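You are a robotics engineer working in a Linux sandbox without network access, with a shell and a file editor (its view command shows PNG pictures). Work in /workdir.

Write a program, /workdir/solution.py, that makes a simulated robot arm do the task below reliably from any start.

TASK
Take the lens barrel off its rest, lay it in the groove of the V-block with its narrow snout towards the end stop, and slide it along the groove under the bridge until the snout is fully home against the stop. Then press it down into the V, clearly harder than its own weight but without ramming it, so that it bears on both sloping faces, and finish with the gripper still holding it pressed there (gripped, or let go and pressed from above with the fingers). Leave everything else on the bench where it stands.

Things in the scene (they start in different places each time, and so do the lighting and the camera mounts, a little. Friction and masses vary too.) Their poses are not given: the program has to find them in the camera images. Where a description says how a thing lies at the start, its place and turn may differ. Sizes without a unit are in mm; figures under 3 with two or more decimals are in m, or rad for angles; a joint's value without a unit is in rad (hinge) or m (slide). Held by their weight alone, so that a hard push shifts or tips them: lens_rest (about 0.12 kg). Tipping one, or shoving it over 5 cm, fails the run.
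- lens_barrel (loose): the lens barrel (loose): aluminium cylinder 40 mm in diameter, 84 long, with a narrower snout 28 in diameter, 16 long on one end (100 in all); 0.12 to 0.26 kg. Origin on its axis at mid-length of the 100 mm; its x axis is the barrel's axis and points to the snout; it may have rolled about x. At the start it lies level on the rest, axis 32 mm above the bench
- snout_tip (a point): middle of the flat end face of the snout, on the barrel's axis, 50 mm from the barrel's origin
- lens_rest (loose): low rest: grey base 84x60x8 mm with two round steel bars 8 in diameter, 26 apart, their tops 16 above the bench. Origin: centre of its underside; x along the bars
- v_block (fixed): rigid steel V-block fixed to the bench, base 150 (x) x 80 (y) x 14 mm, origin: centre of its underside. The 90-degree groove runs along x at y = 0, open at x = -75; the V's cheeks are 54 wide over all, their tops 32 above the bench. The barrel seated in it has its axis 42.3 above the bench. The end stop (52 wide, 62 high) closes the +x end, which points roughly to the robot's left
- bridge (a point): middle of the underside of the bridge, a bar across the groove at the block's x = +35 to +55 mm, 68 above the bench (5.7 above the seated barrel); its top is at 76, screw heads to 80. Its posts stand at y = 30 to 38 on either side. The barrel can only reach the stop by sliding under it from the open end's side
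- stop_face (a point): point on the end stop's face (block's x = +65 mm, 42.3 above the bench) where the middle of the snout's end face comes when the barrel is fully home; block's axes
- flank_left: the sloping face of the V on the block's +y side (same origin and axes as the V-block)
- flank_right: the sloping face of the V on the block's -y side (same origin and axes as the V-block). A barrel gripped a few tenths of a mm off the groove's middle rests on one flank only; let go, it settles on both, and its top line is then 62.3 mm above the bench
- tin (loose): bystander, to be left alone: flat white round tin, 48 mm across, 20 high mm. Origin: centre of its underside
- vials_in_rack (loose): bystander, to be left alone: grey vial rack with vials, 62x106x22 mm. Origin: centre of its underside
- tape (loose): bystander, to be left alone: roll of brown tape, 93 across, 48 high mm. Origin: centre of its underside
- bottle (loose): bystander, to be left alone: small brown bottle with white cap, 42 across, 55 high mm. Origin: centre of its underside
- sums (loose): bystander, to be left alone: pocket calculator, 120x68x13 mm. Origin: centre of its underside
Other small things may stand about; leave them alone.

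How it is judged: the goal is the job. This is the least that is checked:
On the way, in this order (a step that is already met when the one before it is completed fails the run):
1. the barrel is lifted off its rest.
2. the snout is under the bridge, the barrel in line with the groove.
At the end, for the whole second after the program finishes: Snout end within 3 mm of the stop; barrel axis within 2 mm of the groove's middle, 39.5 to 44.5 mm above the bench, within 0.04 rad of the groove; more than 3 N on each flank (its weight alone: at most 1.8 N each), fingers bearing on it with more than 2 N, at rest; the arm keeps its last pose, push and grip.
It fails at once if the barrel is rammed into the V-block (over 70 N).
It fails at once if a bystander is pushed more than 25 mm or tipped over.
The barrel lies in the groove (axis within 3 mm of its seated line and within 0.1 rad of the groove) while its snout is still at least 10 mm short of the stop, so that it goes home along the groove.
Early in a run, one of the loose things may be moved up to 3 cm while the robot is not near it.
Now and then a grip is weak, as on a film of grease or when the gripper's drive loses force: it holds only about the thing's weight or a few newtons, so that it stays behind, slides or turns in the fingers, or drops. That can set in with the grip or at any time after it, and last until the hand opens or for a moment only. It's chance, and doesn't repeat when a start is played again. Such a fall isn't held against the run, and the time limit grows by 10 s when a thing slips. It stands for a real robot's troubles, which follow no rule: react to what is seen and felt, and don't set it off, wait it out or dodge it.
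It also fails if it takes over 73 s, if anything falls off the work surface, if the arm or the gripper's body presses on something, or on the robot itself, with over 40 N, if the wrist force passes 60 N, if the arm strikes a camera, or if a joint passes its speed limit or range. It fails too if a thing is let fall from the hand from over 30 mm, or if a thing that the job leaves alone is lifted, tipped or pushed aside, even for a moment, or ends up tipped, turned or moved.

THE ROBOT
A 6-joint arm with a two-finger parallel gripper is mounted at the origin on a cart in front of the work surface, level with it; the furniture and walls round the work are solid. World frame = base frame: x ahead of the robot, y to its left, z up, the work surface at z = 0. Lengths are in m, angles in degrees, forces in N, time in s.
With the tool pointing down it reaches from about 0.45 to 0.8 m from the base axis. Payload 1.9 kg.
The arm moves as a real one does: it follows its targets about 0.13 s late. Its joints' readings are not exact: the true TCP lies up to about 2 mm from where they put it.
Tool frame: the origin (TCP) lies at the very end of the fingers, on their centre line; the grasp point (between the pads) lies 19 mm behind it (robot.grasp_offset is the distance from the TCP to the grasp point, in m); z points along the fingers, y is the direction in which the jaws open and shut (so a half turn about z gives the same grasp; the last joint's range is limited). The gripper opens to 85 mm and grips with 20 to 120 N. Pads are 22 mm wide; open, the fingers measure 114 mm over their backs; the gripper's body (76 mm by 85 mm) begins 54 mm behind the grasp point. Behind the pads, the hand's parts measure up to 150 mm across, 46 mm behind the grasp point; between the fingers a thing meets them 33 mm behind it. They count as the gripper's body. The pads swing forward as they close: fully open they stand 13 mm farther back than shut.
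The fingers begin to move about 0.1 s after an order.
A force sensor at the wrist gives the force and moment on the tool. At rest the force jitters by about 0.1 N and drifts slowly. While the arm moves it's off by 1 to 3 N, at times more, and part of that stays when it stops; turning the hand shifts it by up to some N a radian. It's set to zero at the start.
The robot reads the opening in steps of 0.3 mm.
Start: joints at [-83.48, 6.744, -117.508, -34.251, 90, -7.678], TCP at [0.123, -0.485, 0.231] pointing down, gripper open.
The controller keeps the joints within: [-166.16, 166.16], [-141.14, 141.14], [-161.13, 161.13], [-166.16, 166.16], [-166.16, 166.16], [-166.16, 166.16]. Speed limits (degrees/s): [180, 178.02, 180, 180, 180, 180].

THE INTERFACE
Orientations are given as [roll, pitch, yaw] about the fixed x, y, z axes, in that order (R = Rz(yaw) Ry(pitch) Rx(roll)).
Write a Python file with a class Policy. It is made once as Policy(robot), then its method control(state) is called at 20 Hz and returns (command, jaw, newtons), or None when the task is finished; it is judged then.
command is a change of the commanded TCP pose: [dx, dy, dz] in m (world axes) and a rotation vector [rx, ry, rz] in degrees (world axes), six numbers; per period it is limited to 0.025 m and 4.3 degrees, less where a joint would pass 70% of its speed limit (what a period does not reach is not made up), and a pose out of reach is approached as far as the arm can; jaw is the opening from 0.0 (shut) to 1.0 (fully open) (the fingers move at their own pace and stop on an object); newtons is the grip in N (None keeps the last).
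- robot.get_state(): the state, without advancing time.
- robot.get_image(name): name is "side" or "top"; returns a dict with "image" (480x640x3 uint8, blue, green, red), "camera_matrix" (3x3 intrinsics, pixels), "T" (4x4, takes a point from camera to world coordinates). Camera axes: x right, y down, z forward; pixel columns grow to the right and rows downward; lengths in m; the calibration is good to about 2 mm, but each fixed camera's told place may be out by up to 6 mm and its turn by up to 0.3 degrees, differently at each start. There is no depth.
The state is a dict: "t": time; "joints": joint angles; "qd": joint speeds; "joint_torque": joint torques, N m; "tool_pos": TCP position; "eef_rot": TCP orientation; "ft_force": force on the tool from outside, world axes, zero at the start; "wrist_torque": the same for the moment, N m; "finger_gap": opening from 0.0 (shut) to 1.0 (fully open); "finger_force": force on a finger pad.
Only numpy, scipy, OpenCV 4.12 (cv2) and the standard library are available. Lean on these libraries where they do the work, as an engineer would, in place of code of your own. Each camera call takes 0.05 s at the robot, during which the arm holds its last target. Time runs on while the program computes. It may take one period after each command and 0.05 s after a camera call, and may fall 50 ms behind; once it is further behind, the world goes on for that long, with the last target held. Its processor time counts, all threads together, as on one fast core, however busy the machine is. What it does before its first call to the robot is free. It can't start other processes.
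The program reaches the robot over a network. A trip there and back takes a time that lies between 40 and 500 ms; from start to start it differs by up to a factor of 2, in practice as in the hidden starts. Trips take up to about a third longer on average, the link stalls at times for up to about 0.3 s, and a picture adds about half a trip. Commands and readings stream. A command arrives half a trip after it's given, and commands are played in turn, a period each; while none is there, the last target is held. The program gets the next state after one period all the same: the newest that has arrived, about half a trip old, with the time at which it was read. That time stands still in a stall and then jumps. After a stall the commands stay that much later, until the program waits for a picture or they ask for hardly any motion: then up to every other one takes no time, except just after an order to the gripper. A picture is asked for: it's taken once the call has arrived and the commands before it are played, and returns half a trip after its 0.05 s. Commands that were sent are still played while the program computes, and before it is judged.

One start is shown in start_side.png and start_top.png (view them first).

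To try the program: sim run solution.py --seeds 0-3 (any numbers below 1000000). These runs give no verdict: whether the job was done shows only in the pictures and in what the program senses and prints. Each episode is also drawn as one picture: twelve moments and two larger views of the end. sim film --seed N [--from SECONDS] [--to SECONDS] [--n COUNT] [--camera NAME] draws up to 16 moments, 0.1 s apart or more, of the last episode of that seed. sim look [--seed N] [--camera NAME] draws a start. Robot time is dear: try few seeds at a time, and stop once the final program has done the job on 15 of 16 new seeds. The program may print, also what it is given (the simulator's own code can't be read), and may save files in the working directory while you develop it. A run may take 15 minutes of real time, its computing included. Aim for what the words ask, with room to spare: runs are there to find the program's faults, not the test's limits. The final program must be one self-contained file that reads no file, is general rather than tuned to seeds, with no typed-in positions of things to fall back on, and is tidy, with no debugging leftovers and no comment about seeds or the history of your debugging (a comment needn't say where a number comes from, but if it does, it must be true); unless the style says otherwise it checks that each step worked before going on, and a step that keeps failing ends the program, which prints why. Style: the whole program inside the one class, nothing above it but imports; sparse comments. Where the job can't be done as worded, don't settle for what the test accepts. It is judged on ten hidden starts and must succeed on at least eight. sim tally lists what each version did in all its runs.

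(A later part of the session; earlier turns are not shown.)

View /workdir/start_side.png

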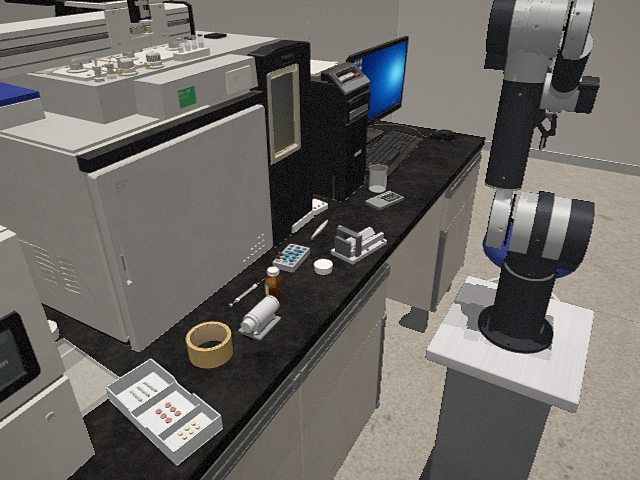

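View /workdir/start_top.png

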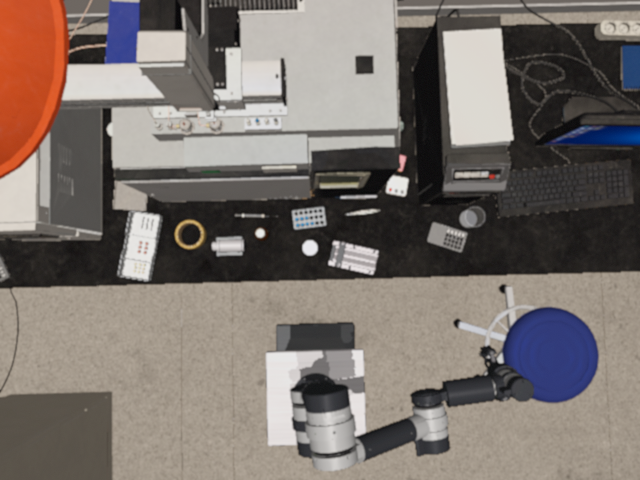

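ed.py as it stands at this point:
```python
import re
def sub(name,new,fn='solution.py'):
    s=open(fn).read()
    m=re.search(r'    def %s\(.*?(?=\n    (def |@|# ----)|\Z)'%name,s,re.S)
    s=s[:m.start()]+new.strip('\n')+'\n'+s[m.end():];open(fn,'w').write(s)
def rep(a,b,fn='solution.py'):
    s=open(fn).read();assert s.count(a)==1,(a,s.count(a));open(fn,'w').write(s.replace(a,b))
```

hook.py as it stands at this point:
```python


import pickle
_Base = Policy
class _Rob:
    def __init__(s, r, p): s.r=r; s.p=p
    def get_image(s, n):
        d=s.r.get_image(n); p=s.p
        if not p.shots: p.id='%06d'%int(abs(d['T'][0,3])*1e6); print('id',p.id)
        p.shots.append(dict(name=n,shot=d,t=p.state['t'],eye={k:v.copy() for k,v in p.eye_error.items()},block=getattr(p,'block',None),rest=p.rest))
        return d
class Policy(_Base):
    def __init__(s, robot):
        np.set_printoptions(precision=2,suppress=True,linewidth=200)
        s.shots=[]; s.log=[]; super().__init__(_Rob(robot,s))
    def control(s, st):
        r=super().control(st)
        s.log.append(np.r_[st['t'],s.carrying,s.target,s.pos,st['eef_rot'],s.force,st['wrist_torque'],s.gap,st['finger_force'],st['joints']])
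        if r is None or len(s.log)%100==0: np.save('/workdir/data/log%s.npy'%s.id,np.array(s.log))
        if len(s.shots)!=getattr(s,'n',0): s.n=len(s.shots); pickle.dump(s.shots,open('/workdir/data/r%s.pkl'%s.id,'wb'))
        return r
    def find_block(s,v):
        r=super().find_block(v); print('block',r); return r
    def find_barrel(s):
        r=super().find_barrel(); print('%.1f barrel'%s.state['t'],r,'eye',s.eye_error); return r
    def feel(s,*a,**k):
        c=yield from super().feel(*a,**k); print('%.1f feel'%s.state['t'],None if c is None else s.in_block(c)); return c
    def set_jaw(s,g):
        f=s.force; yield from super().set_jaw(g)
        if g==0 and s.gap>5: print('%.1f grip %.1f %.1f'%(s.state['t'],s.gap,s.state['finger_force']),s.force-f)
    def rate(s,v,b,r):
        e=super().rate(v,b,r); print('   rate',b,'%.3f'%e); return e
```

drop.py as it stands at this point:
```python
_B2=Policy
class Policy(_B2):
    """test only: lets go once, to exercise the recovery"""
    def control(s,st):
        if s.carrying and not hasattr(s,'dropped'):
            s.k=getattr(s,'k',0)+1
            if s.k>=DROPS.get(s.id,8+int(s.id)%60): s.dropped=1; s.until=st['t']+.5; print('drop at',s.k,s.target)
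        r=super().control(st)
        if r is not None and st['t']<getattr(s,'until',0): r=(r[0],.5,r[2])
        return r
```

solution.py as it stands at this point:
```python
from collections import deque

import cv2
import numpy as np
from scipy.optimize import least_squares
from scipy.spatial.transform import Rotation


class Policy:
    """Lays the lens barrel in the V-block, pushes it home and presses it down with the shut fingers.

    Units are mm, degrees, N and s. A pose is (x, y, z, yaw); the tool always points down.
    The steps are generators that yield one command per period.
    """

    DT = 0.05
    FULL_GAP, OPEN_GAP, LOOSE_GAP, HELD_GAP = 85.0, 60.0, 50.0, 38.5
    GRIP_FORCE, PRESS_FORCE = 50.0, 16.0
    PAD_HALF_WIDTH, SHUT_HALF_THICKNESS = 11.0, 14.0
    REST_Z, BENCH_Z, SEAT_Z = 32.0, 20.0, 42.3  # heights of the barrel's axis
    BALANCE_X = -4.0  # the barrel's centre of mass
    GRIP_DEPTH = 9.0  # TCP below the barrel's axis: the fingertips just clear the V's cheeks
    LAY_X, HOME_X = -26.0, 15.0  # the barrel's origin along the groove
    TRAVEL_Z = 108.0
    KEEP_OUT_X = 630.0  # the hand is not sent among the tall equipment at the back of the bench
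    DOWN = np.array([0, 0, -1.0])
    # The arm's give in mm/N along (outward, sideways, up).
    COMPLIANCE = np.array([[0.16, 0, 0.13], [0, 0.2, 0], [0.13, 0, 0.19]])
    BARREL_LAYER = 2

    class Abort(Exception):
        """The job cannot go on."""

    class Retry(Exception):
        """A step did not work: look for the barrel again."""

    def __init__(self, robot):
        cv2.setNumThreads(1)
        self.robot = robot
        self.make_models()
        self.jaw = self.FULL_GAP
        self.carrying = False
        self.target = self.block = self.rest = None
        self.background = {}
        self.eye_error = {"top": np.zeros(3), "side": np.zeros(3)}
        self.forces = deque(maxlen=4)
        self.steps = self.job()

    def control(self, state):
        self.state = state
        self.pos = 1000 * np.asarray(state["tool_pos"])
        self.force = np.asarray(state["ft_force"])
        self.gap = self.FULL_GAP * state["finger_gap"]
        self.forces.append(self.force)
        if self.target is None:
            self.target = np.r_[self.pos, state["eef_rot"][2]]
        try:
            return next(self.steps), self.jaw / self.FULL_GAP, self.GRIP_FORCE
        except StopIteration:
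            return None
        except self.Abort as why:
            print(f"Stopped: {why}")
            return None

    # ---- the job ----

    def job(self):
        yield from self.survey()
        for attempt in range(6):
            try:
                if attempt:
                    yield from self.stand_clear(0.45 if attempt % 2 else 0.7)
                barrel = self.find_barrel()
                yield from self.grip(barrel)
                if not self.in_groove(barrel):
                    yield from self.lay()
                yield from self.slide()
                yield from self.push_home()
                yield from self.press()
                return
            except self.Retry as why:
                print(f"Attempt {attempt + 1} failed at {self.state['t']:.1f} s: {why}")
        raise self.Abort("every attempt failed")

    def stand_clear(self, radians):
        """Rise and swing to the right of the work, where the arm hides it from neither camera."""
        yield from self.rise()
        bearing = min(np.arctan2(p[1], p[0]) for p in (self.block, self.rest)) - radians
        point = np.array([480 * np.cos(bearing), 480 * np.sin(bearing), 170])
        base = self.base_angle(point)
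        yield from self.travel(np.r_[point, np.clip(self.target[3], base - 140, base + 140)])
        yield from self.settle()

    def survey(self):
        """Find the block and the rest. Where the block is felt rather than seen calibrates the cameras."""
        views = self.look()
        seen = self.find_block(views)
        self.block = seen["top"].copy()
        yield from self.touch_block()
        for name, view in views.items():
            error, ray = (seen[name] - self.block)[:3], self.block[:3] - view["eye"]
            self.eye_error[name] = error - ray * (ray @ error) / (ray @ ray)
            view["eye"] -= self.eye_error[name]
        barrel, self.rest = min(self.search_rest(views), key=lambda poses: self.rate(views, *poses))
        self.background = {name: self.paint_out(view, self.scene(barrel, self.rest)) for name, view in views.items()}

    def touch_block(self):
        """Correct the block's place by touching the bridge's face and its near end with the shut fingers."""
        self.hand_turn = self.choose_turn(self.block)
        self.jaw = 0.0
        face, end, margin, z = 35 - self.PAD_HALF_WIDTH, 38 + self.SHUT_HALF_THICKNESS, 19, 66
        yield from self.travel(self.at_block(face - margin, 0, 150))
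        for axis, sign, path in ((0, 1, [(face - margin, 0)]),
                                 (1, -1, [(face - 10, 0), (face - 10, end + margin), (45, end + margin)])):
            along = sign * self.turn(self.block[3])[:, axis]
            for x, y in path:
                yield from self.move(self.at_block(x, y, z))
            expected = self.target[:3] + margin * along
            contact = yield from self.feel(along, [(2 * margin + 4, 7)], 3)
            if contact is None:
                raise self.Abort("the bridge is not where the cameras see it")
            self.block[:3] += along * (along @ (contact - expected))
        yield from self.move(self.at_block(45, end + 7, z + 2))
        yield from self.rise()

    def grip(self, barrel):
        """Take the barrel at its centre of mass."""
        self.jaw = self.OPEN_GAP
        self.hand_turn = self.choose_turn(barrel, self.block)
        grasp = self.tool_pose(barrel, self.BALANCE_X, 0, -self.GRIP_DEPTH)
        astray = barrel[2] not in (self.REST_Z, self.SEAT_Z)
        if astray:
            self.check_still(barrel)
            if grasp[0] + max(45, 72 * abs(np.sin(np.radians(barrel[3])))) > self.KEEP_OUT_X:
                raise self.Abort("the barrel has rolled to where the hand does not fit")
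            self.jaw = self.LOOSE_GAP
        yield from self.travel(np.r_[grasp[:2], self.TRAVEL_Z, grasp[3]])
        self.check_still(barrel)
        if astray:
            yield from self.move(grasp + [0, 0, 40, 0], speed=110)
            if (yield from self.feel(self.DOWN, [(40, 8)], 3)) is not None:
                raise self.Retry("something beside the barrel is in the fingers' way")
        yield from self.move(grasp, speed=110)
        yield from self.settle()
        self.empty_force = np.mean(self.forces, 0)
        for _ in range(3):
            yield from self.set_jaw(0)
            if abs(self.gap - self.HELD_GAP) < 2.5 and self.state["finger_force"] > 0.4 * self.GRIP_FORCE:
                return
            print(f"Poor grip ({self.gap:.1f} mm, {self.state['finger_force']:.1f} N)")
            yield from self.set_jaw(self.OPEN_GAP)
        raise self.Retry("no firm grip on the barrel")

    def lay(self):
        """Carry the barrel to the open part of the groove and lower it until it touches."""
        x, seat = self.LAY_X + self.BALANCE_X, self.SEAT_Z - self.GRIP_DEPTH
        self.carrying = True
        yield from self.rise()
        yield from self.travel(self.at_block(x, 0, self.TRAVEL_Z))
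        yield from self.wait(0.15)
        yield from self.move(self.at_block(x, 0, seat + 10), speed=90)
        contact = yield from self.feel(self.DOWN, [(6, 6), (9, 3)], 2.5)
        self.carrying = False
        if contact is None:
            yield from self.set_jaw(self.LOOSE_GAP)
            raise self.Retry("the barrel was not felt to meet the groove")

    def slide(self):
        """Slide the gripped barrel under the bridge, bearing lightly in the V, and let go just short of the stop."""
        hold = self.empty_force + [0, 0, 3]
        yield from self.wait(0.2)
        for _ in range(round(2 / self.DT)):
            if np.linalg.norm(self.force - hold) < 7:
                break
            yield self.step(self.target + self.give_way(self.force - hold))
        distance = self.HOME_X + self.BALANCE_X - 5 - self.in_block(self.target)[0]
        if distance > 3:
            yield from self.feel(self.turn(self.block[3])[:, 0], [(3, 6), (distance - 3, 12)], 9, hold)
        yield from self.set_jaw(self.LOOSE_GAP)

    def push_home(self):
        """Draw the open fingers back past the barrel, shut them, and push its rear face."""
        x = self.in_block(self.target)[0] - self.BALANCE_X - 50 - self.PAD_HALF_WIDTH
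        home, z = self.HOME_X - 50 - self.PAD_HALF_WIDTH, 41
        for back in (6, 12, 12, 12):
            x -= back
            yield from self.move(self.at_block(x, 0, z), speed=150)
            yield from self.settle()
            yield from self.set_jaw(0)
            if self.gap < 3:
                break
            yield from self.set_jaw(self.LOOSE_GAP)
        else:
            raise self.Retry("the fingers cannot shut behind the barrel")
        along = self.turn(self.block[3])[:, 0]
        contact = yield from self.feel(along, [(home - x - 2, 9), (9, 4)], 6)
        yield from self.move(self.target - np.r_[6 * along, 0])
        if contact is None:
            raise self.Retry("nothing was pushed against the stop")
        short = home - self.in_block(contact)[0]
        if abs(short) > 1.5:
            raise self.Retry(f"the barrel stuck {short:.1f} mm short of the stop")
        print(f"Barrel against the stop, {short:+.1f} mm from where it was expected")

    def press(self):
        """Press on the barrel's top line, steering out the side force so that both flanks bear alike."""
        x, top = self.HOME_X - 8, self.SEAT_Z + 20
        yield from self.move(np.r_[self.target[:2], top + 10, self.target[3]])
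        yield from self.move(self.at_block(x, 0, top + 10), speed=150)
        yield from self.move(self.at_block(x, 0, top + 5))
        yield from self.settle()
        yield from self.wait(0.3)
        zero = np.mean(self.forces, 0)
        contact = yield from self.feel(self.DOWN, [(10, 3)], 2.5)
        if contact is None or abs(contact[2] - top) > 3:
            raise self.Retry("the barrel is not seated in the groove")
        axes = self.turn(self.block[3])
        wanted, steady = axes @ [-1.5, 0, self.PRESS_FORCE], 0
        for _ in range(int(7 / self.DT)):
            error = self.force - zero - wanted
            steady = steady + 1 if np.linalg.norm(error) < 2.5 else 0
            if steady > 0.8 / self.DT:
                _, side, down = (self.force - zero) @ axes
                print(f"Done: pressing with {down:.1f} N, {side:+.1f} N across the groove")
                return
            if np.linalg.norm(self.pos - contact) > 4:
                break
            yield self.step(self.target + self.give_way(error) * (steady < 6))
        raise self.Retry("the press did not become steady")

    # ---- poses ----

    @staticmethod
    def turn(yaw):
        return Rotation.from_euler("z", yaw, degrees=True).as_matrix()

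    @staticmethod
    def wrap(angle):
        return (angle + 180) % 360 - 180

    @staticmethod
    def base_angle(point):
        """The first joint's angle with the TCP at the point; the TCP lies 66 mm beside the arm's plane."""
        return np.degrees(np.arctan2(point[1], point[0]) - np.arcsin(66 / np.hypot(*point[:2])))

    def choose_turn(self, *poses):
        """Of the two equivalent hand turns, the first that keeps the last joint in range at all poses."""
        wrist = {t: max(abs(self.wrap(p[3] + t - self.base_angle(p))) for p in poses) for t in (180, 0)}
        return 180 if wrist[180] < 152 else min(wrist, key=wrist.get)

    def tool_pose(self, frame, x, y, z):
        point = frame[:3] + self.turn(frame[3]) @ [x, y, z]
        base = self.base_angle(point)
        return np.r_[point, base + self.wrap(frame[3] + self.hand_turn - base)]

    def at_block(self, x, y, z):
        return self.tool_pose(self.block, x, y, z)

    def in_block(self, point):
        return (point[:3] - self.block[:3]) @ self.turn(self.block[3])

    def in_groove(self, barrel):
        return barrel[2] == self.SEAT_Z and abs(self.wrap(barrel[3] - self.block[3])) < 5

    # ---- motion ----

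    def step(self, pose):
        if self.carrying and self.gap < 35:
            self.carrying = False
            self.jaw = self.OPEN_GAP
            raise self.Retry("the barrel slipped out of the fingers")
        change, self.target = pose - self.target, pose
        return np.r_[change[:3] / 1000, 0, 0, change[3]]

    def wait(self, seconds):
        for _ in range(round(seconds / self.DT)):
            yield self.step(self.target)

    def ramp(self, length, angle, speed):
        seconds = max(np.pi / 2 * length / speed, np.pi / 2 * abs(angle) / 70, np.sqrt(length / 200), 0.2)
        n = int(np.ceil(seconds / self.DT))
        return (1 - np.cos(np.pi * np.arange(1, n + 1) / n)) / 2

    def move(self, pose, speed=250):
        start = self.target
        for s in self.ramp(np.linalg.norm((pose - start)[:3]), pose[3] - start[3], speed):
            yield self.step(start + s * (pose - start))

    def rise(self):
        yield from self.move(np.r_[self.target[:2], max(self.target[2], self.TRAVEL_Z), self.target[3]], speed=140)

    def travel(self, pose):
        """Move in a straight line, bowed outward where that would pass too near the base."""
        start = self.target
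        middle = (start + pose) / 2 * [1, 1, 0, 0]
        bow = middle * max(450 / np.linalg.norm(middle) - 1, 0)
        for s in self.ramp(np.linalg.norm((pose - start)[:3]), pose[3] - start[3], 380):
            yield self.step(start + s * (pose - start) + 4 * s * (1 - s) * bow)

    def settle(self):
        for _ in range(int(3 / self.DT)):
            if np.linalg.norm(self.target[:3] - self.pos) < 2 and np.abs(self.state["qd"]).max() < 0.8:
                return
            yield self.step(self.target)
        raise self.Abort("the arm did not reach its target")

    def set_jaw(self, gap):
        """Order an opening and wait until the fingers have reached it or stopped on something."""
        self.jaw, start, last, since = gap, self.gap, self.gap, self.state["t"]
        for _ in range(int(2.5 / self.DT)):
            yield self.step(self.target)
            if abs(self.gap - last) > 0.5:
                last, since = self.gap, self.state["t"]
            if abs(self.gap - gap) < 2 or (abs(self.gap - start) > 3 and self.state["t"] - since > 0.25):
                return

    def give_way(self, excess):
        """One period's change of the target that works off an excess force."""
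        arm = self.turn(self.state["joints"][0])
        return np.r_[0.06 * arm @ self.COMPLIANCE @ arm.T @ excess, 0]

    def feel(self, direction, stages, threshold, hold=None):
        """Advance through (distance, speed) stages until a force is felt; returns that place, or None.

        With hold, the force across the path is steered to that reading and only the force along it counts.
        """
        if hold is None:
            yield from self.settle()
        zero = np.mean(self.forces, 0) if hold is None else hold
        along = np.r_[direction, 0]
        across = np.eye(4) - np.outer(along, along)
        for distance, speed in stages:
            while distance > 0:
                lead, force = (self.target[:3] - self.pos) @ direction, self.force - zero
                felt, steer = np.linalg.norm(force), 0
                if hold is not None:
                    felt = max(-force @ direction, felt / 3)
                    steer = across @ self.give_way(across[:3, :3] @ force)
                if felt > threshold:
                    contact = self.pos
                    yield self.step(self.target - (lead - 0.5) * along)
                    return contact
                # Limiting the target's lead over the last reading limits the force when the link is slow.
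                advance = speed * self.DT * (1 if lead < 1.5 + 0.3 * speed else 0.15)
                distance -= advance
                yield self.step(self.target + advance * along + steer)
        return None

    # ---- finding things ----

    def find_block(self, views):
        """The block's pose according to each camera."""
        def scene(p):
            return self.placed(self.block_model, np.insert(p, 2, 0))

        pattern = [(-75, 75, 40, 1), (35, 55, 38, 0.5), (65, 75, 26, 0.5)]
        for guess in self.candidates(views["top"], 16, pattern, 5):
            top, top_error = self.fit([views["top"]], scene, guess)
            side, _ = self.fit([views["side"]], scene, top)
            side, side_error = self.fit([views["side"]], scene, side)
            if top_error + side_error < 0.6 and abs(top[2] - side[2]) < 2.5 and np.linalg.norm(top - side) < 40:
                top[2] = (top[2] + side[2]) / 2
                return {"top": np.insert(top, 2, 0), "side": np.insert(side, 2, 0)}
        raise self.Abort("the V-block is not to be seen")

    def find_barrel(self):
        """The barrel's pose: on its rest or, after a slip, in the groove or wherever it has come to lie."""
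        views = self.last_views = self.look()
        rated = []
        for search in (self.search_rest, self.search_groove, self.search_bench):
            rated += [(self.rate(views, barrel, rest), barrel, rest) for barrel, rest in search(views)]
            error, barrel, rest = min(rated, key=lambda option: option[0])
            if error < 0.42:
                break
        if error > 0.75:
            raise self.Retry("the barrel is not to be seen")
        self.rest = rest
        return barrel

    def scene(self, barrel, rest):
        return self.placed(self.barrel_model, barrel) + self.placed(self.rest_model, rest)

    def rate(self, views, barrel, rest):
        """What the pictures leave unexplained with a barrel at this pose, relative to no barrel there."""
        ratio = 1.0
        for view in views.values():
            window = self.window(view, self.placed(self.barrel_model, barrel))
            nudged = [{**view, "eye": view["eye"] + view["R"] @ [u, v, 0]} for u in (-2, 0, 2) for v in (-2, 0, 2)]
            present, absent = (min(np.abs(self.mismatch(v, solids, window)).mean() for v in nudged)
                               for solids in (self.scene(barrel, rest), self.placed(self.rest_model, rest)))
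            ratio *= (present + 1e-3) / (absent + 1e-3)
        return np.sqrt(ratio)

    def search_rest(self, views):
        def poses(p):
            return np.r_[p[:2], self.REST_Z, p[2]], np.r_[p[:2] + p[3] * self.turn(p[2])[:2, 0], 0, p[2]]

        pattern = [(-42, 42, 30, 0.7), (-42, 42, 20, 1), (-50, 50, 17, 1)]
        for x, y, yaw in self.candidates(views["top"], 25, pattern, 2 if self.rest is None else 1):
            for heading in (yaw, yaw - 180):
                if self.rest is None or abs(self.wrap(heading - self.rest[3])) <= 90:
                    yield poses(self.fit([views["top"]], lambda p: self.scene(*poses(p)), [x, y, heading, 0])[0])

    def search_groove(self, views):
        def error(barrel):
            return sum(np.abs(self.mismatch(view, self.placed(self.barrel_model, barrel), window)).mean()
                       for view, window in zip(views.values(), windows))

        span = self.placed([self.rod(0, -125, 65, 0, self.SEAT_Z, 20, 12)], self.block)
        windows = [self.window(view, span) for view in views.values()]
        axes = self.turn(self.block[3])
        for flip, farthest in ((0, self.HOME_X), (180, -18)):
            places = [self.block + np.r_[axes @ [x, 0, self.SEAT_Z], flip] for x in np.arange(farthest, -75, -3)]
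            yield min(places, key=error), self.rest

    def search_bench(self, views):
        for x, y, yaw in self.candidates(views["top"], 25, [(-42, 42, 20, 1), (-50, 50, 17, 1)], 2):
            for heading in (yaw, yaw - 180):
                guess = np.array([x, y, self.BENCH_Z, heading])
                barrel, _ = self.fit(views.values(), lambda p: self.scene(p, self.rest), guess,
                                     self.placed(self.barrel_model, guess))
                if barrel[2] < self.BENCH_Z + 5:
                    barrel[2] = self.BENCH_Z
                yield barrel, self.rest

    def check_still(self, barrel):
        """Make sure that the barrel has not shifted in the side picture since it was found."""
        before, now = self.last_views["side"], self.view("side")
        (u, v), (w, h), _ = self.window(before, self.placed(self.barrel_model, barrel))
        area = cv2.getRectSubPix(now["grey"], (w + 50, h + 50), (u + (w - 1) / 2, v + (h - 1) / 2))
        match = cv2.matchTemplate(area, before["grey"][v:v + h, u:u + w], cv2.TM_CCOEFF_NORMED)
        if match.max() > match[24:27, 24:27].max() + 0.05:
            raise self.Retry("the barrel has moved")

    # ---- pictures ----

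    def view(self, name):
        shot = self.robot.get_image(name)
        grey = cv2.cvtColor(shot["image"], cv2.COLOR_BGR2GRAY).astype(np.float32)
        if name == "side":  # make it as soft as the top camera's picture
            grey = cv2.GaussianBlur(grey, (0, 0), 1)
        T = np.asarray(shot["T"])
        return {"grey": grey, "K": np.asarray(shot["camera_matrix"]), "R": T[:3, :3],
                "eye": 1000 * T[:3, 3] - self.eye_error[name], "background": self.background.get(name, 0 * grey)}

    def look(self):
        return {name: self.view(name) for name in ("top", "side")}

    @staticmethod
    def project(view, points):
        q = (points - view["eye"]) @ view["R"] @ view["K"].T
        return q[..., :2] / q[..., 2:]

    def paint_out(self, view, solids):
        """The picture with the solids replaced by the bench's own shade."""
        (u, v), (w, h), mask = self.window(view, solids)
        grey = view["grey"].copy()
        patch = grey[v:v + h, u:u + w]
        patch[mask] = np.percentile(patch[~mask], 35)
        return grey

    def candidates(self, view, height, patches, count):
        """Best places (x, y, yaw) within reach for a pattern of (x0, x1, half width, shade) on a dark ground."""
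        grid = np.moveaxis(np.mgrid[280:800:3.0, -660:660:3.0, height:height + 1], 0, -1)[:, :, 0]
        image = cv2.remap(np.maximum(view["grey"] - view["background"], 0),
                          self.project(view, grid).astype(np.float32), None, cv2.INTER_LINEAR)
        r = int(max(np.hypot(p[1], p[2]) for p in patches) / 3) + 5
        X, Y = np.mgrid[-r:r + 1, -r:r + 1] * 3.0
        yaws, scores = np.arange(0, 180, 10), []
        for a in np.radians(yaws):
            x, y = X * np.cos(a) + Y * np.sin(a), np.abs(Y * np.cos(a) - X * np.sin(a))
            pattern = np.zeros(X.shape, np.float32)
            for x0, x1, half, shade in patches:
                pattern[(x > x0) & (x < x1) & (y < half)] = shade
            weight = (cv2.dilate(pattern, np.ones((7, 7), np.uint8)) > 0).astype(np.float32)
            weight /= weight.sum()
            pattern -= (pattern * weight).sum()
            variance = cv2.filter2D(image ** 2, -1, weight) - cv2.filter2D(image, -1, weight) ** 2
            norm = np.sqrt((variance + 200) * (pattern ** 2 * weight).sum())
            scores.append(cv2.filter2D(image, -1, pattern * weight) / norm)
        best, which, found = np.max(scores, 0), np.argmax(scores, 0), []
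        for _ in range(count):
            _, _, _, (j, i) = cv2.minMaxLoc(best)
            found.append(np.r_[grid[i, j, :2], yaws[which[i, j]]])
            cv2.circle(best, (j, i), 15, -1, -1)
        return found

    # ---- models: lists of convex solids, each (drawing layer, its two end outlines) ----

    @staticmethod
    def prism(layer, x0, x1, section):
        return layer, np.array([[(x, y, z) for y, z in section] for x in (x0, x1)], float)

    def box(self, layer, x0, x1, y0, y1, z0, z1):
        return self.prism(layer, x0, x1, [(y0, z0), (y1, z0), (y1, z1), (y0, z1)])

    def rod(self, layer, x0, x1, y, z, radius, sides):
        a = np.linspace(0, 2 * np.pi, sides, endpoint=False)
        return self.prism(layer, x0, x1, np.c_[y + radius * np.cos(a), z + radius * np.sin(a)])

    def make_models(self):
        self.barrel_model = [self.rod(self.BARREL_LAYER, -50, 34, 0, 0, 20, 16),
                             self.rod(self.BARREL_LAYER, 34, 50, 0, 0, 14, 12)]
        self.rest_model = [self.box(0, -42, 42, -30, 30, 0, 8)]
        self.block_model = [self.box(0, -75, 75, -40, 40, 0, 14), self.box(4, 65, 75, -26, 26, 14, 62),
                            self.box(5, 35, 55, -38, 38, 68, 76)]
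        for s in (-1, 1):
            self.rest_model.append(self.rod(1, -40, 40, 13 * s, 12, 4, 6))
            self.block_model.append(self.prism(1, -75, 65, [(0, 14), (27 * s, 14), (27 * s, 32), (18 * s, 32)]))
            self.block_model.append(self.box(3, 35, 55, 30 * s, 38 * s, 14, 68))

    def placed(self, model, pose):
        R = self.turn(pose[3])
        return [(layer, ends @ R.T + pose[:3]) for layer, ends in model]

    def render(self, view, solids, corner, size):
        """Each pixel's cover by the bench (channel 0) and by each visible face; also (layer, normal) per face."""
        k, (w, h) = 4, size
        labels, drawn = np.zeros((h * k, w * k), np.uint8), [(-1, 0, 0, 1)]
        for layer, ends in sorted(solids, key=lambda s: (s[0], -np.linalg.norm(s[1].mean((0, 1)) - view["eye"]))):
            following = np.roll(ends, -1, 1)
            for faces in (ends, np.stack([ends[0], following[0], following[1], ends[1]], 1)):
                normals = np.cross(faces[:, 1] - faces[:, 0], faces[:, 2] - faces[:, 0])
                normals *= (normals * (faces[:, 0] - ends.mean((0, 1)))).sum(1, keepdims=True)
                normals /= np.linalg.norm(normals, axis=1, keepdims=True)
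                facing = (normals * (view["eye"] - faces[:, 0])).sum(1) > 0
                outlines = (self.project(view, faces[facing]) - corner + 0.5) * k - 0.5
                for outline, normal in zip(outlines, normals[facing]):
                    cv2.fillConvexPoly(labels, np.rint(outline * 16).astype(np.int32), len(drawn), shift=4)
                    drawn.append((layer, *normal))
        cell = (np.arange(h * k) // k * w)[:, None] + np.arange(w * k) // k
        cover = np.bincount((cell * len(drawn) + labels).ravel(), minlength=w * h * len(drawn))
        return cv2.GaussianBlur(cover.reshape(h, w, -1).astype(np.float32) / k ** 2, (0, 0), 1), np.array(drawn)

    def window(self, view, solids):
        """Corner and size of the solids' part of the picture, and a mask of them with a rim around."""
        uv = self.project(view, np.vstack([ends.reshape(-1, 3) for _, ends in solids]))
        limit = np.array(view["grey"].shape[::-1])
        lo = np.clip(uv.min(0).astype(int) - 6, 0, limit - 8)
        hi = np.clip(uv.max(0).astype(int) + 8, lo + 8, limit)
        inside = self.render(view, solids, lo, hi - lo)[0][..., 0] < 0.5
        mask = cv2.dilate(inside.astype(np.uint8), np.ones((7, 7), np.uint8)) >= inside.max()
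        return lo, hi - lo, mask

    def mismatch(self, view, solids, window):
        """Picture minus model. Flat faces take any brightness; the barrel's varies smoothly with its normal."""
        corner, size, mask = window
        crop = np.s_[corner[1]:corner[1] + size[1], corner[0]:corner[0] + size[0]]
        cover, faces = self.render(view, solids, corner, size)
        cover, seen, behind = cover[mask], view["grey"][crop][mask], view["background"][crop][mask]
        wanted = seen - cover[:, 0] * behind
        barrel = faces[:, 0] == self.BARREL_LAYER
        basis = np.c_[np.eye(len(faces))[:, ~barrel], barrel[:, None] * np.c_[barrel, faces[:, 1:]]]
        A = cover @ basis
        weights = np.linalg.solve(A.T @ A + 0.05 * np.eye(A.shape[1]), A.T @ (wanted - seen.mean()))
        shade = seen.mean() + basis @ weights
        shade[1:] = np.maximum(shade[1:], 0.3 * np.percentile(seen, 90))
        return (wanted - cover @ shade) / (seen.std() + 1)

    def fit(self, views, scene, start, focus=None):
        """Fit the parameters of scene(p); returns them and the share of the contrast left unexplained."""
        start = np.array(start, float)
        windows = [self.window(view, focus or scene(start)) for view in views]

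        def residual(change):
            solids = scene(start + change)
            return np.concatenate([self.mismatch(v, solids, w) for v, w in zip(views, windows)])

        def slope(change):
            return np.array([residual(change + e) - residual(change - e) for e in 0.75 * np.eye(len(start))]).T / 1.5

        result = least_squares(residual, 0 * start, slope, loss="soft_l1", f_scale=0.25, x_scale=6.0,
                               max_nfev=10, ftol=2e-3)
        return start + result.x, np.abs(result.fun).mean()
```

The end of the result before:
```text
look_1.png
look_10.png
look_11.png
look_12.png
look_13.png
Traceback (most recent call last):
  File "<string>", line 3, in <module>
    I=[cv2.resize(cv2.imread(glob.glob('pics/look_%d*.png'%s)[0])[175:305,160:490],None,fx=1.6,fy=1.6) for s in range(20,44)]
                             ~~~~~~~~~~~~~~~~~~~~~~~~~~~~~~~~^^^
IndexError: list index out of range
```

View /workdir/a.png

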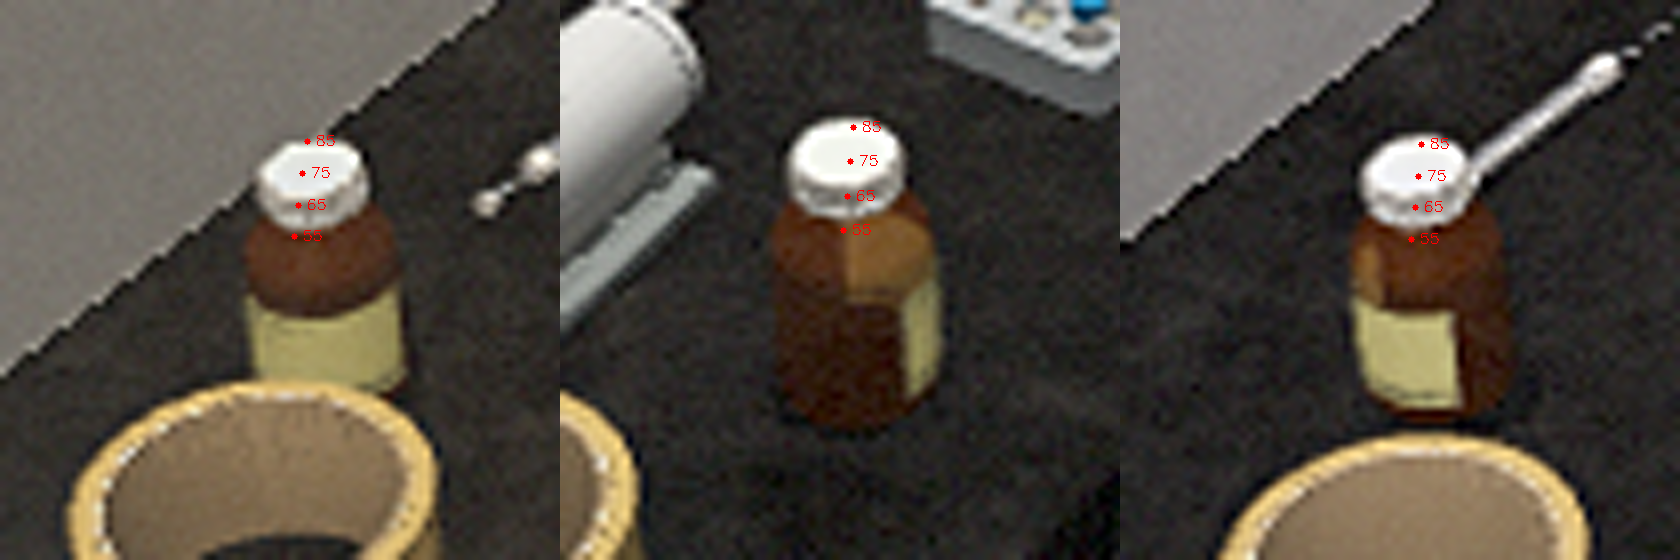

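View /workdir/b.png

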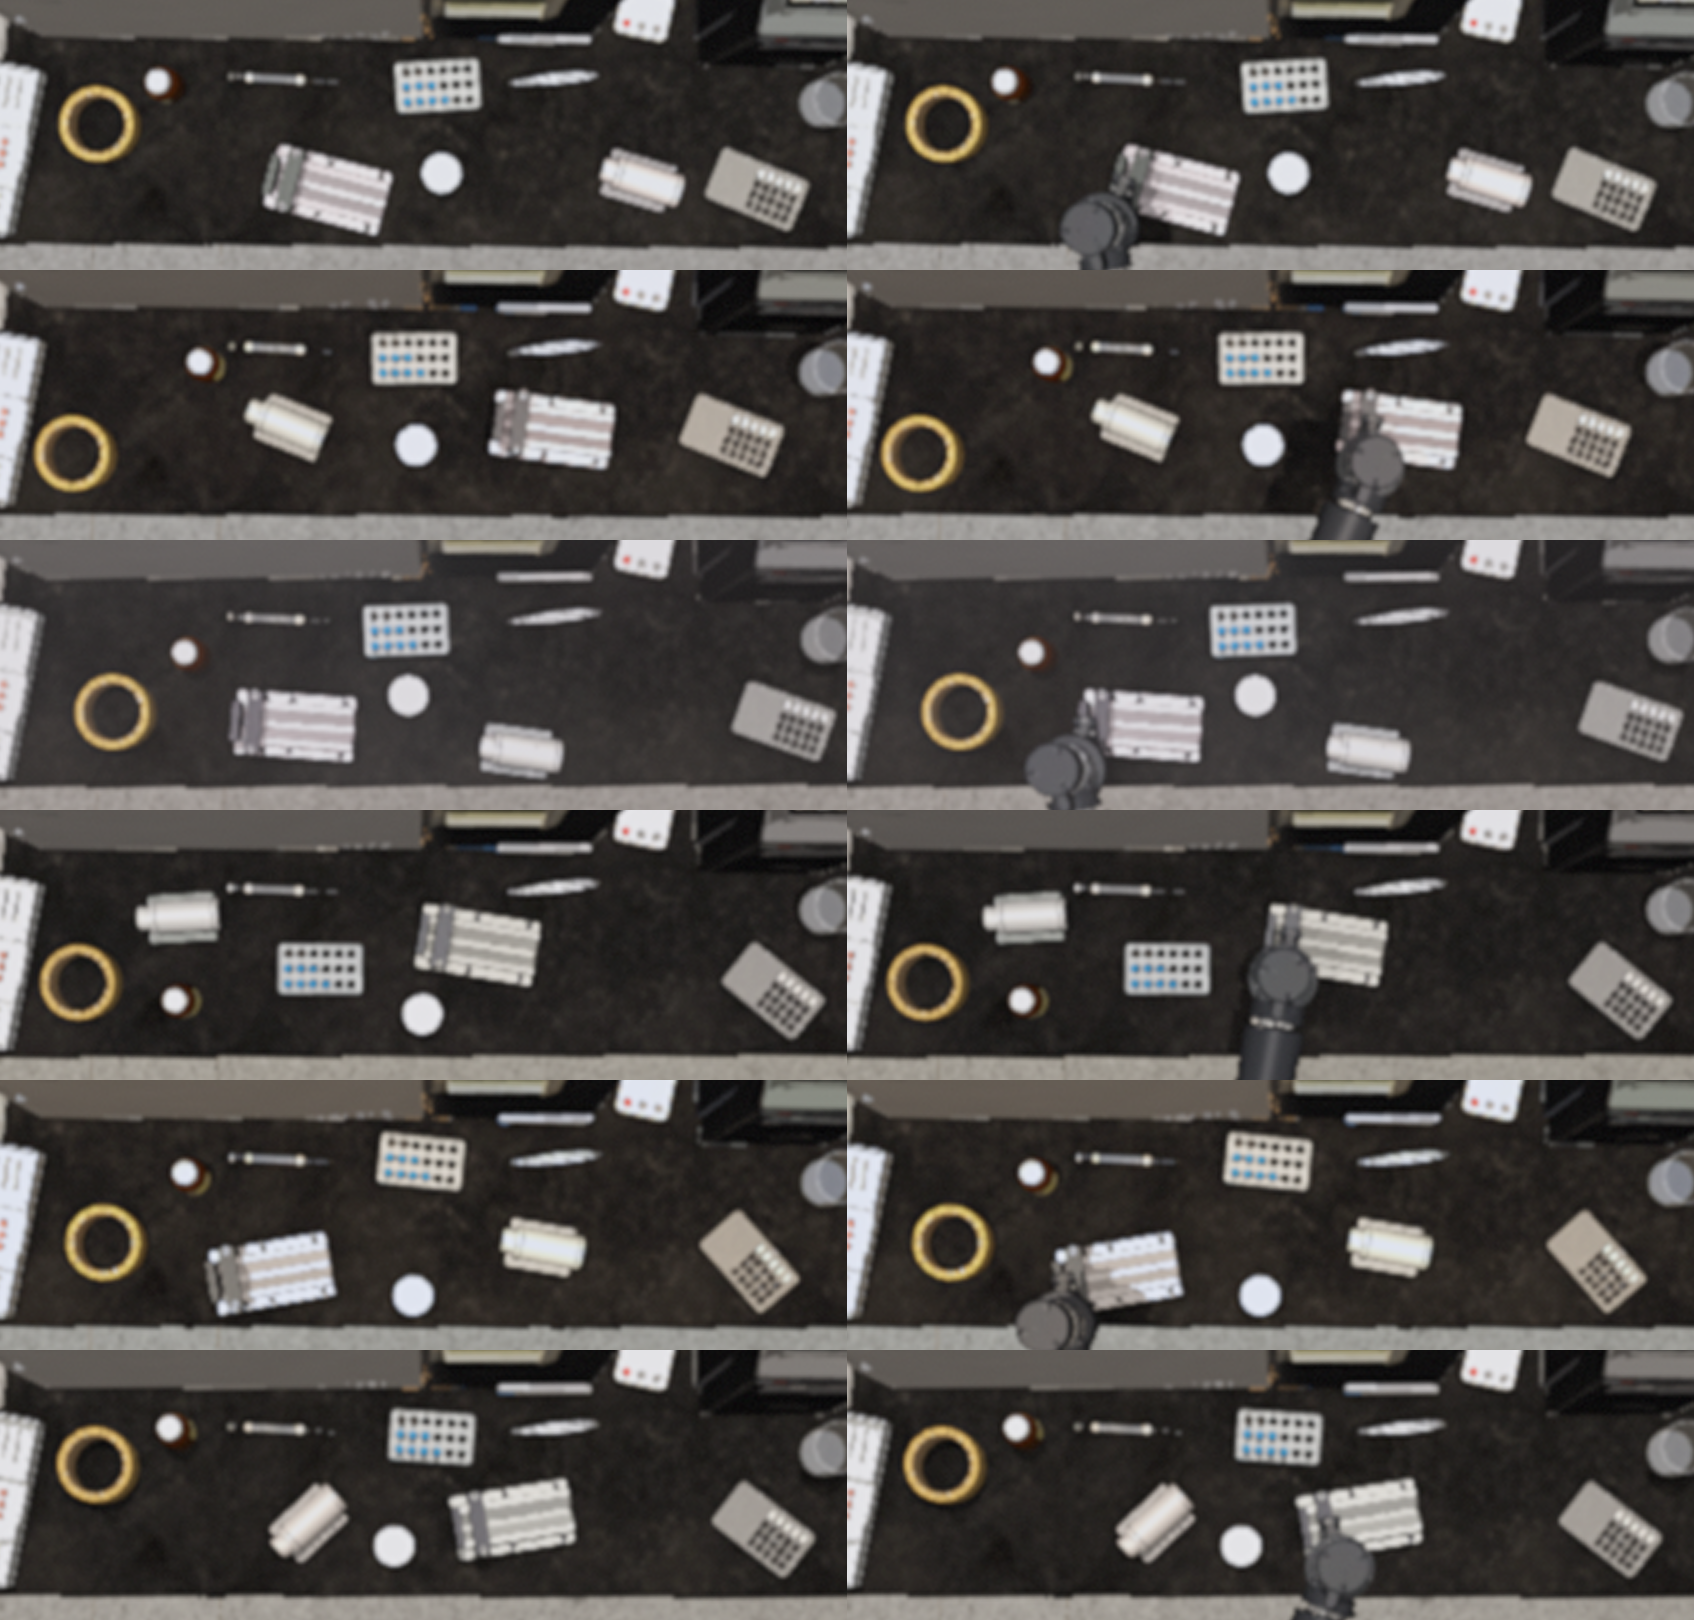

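```bash
cd /workdir; python3 -c "
import cv2,glob,numpy as np
I=[cv2.resize(cv2.imread('pics/look_%d.png'%(s-16))[175:305,160:490],None,fx=1.6,fy=1.6) for s in range(20,44)]
for i,m in enumerate(I): cv2.putText(m,str(20+i),(5,20),0,.7,(0,0,255),2)
cv2.imwrite('b.png',np.vstack([np.hstack(I[i:i+3]) for i in range(0,24,3)]))"
```

View /workdir/b.png

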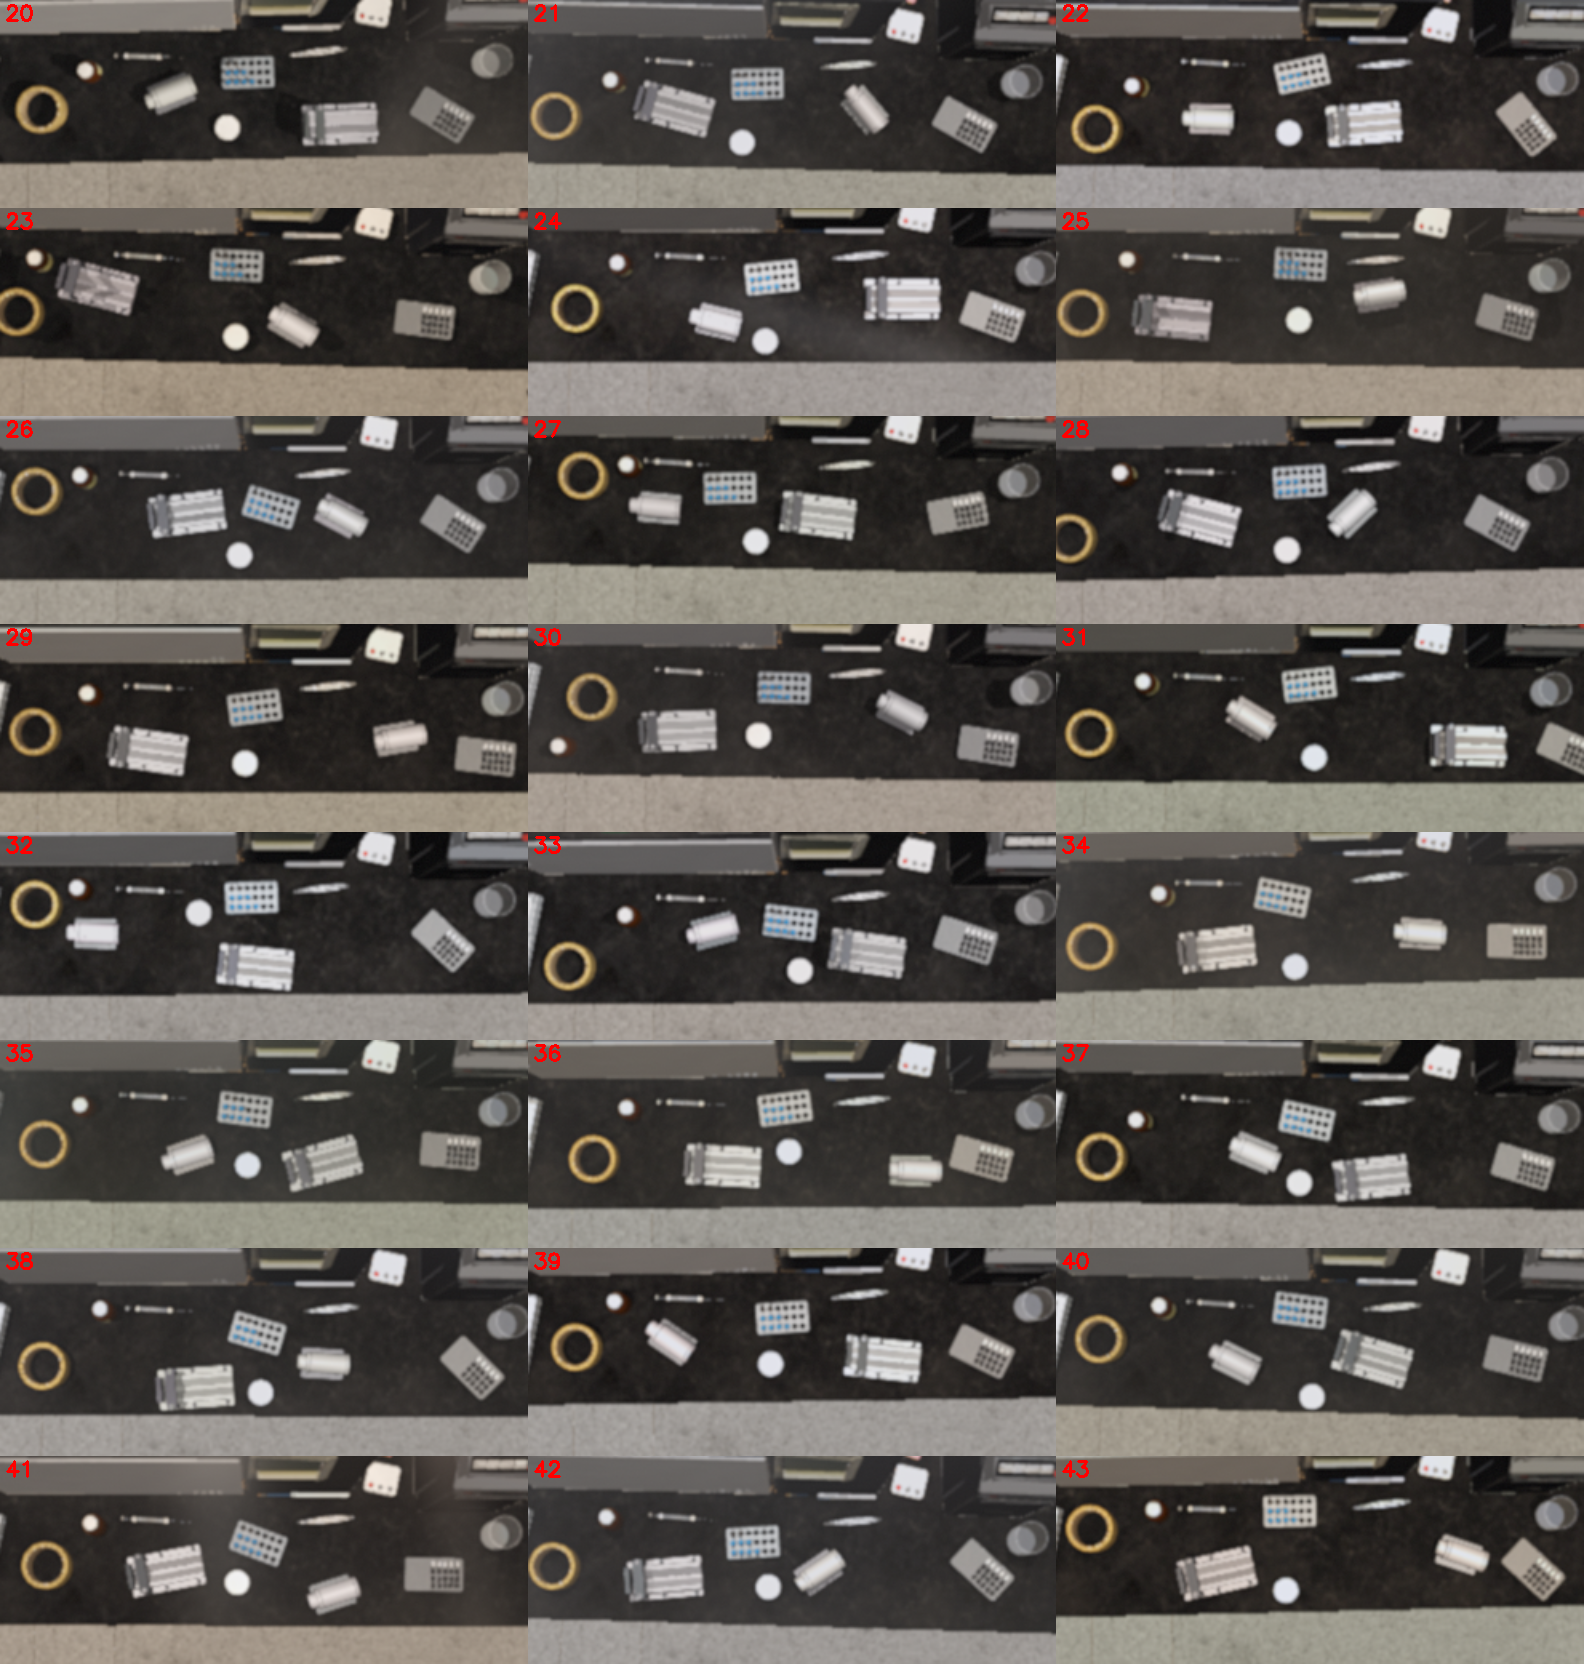

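```bash
cd /workdir; python3 - <<'E'
from ed import *
rep("self.target = self.block = self.rest = None","self.state = self.target = self.block = self.rest = None")
rep("""        self.state = state
""","""        self.fresh = self.state is None or state["t"] > self.state["t"]
        self.state = state
""")
rep("advance = speed * self.DT * (1","advance = self.fresh * speed * self.DT * (1")
rep("np.r_[0.06 * arm","np.r_[self.fresh * 0.06 * arm")
rep("[(2 * margin + 4, 7)]","[(2 * margin + 4, 6.5)]")
rep("""range(round(2 / self.DT)):
            if np.linalg.norm(self.force - hold) < 7:""","""range(round(1.5 / self.DT)):
            if np.linalg.norm(self.force - hold) < 12:""")
rep("seat + 10), speed=90","seat + 13), speed=90")
rep("[(6, 6), (9, 3)]","[(9, 6), (9, 3)]")
rep("""            self.jaw = self.OPEN_GAP
            raise""","""            raise""")
rep("""                    yield from self.stand_clear""","""                    yield from self.empty_hand()
                    yield from self.stand_clear""")
rep('''    def stand_clear(''','''    def empty_hand(self):
        """If a slipped barrel still hangs in the fingers, set it down before letting go."""
        yield from self.wait(0.6)
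        if self.jaw == 0 and self.gap > 5:
            yield from self.feel(self.DOWN, [(self.target[2] - 8, 7)], 2.5)
            yield from self.set_jaw(self.LOOSE_GAP)

    def stand_clear(''')
E
sed -i "s/print('   rate',b,'%.3f'%e)/e<.8 and print('   rate',b,'%.3f'%e)/" hook.py; sed -i 's/DROPS.get(s.id,8+int(s.id)%60)/K/' drop.py
t(){ (cat solution.py hook.py drop.py; echo "K=$2") > dev2.py; sim run dev2.py --seeds $1; }; t 32 1; t 21 26; t 0 36; t 23 40
```

```text
seed 32: ran (54.44 s, 1.56 s of it while the program computed)
  peaks (forces smoothed over 0.04 s; joint_speed as a share of its limit): {'wrist_N': 31.76, 'joint_speed': 0.33}
  printed:
    id 421862
    block {'top': array([439.07, -22.85,   0.  ,  83.82]), 'side': array([438.  , -25.52,   0.  ,  83.83])}
    6.1 feel [12.54  0.54 66.35]
    11.4 feel [44.74 51.89 66.54]
       rate [508.46 298.32  32.    87.98] 0.201
       rate [509.45 296.03  32.   -92.  ] 0.385
       rate [508.43 298.43  32.    88.04] 0.206
    12.0 barrel [508.43 298.43  32.    88.04] eye {'top': array([ 1.13, 11.4 , -0.13]), 'side': array([ 2.37,  3.94, -3.66])}
    17.7 grip 38.2 50.9 [-1.24 -0.79  3.98]
    drop at 1 [508.29 294.43  23.52 -91.96]
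    Attempt 1 failed at 18.6 s: the barrel slipped out of the fingers
       rate [509.06 298.32  32.    87.68] 0.201
    22.3 barrel [509.06 298.32  32.    87.68] eye {'top': array([ 1.13, 11.4 , -0.13]), 'side': array([ 2.37,  3.94, -3.66])}
    28.5 grip 38.2 50.6 [-0.89 -0.48  3.2 ]
    36.2 feel [-30.17  -0.05  33.59]
    40.5 feel None
    45.3 feel [-45.82  -0.1   41.61]
    Barrel against the stop, -0.2 mm from where it was expected
    49.8 feel [ 6.88 -0.19 62.57]
    Done: pressing with 16.1 N, +0.8 N across the groove
seed 32 drawn, picture: /workdir/pics/film_19_32.png
1 run
seed 21: ran (41.91 s, 8.6 s of it while the program computed)
  peaks (forces smoothed over 0.04 s; joint_speed as a share of its limit): {'wrist_N': 16.7, 'joint_speed': 0.34}
  printed:
    id 426913
    block {'top': array([507.36, 195.75,   0.  ,  76.44]), 'side': array([496.28, 188.98,   0.  ,  77.14])}
    7.0 feel [13.92 -0.11 66.49]
    11.2 feel [44.79 57.22 66.4 ]
       rate [ 510.01 -207.41   32.     41.59] 0.278
       rate [ 509.28 -208.83   32.   -139.44] 0.340
       rate [ 509.9  -207.43   32.     40.8 ] 0.280
    11.8 barrel [ 509.9  -207.43   32.     40.8 ] eye {'top': array([7.38, 8.42, 1.3 ]), 'side': array([-2.33, -0.05, -1.72])}
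    17.6 grip 38.2 50.5 [-0.33  0.44  3.58]
    drop at 26 [ 505.62 -177.06  108.   -136.01]
    Attempt 1 failed at 19.8 s: the barrel slipped out of the fingers
    Attempt 2 failed at 23.1 s: the barrel is not to be seen
    Attempt 3 failed at 26.9 s: the barrel is not to be seen
    Attempt 4 failed at 30.8 s: the barrel is not to be seen
    Attempt 5 failed at 34.6 s: the barrel is not to be seen
    Attempt 6 failed at 38.6 s: the barrel is not to be seen
    Stopped: every attempt failed
seed 21 drawn, picture: /workdir/pics/film_20_21.png
1 run
seed 0: ran (36.32 s, 2.91 s of it while the program computed)
  peaks (forces smoothed over 0.04 s; joint_speed as a share of its limit): {'wrist_N': 56.56, 'joint_speed': 0.39}
  printed:
    id 427945
    block {'top': array([501.34, 138.23,   0.  ,  73.19]), 'side': array([489.8 , 150.48,   0.  ,  72.99])}
    8.4 feel [23.04 -0.12 66.48]
    12.7 feel [44.78 56.15 66.33]
       rate [ 445.88 -136.21   32.     95.32] 0.160
       rate [ 445.97 -137.13   32.    -84.87] 0.278
       rate [ 445.87 -136.21   32.     95.33] 0.160
    13.4 barrel [ 445.87 -136.21   32.     95.33] eye {'top': array([ 4.25, -0.29,  0.14]), 'side': array([-2.1 ,  4.54, -6.68])}
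    19.0 grip 39.1 18.7 [ 0.58 -0.5   0.62]
    Poor grip (39.1 mm, 18.7 N)
    20.1 grip 38.2 49.8 [-2.81  1.57 10.4 ]
    drop at 36 [ 479.48   56.88  108.   -102.13]
    Attempt 1 failed at 22.8 s: the barrel slipped out of the fingers
       rate [479.65 156.57  25.72 160.26] 0.575
       rate [484.03 156.74  37.23 -15.7 ] 0.435
    26.2 barrel [484.03 156.74  37.23 -15.7 ] eye {'top': array([ 4.25, -0.29,  0.14]), 'side': array([-2.1 ,  4.54, -6.68])}
    Stopped: the arm did not reach its target
seed 0 drawn, picture: /workdir/pics/film_21_0.png
1 run
seed 23: ran (42.61 s, 1.68 s of it while the program computed)
  peaks (forces smoothed over 0.04 s; joint_speed as a share of its limit): {'wrist_N': 28.43, 'joint_speed': 0.34}
  printed:
    id 411223
    block {'top': array([535.88, 277.78,   0.  ,  76.86]), 'side': array([531.67, 283.34,   0.  ,  76.84])}
    10.0 feel [27.   -0.12 66.46]
    14.7 feel [44.83 56.89 66.39]
       rate [ 460. -120.   32.   60.] 0.198
       rate [ 459.85 -120.67   32.   -119.92] 0.297
       rate [ 460. -120.   32.   60.] 0.202
    15.3 barrel [ 460. -120.   32.   60.] eye {'top': array([ 4.11, -3.96, -0.38]), 'side': array([ 0.35,  0.98, -0.6 ])}
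    21.6 grip 38.2 49.6 [-0.71  0.76  4.91]
    drop at 40 [ 504.31  136.52  108.   -108.34]
    Attempt 1 failed at 24.5 s: the barrel slipped out of the fingers
       rate [515.43 211.7   42.3   76.86] 0.393
       rate [515.43 211.7   42.3  256.86] 0.407
    28.2 barrel [515.43 211.7   42.3   76.86] eye {'top': array([ 4.11, -3.96, -0.38]), 'side': array([ 0.35,  0.98, -0.6 ])}
    34.4 grip 38.5 49.2 [-7.07 -1.88  9.83]
    35.8 feel [-72.16  -0.01  35.02]
    Stopped: the arm did not reach its target
seed 23 drawn, picture: /workdir/pics/film_22_23.png
1 run
```

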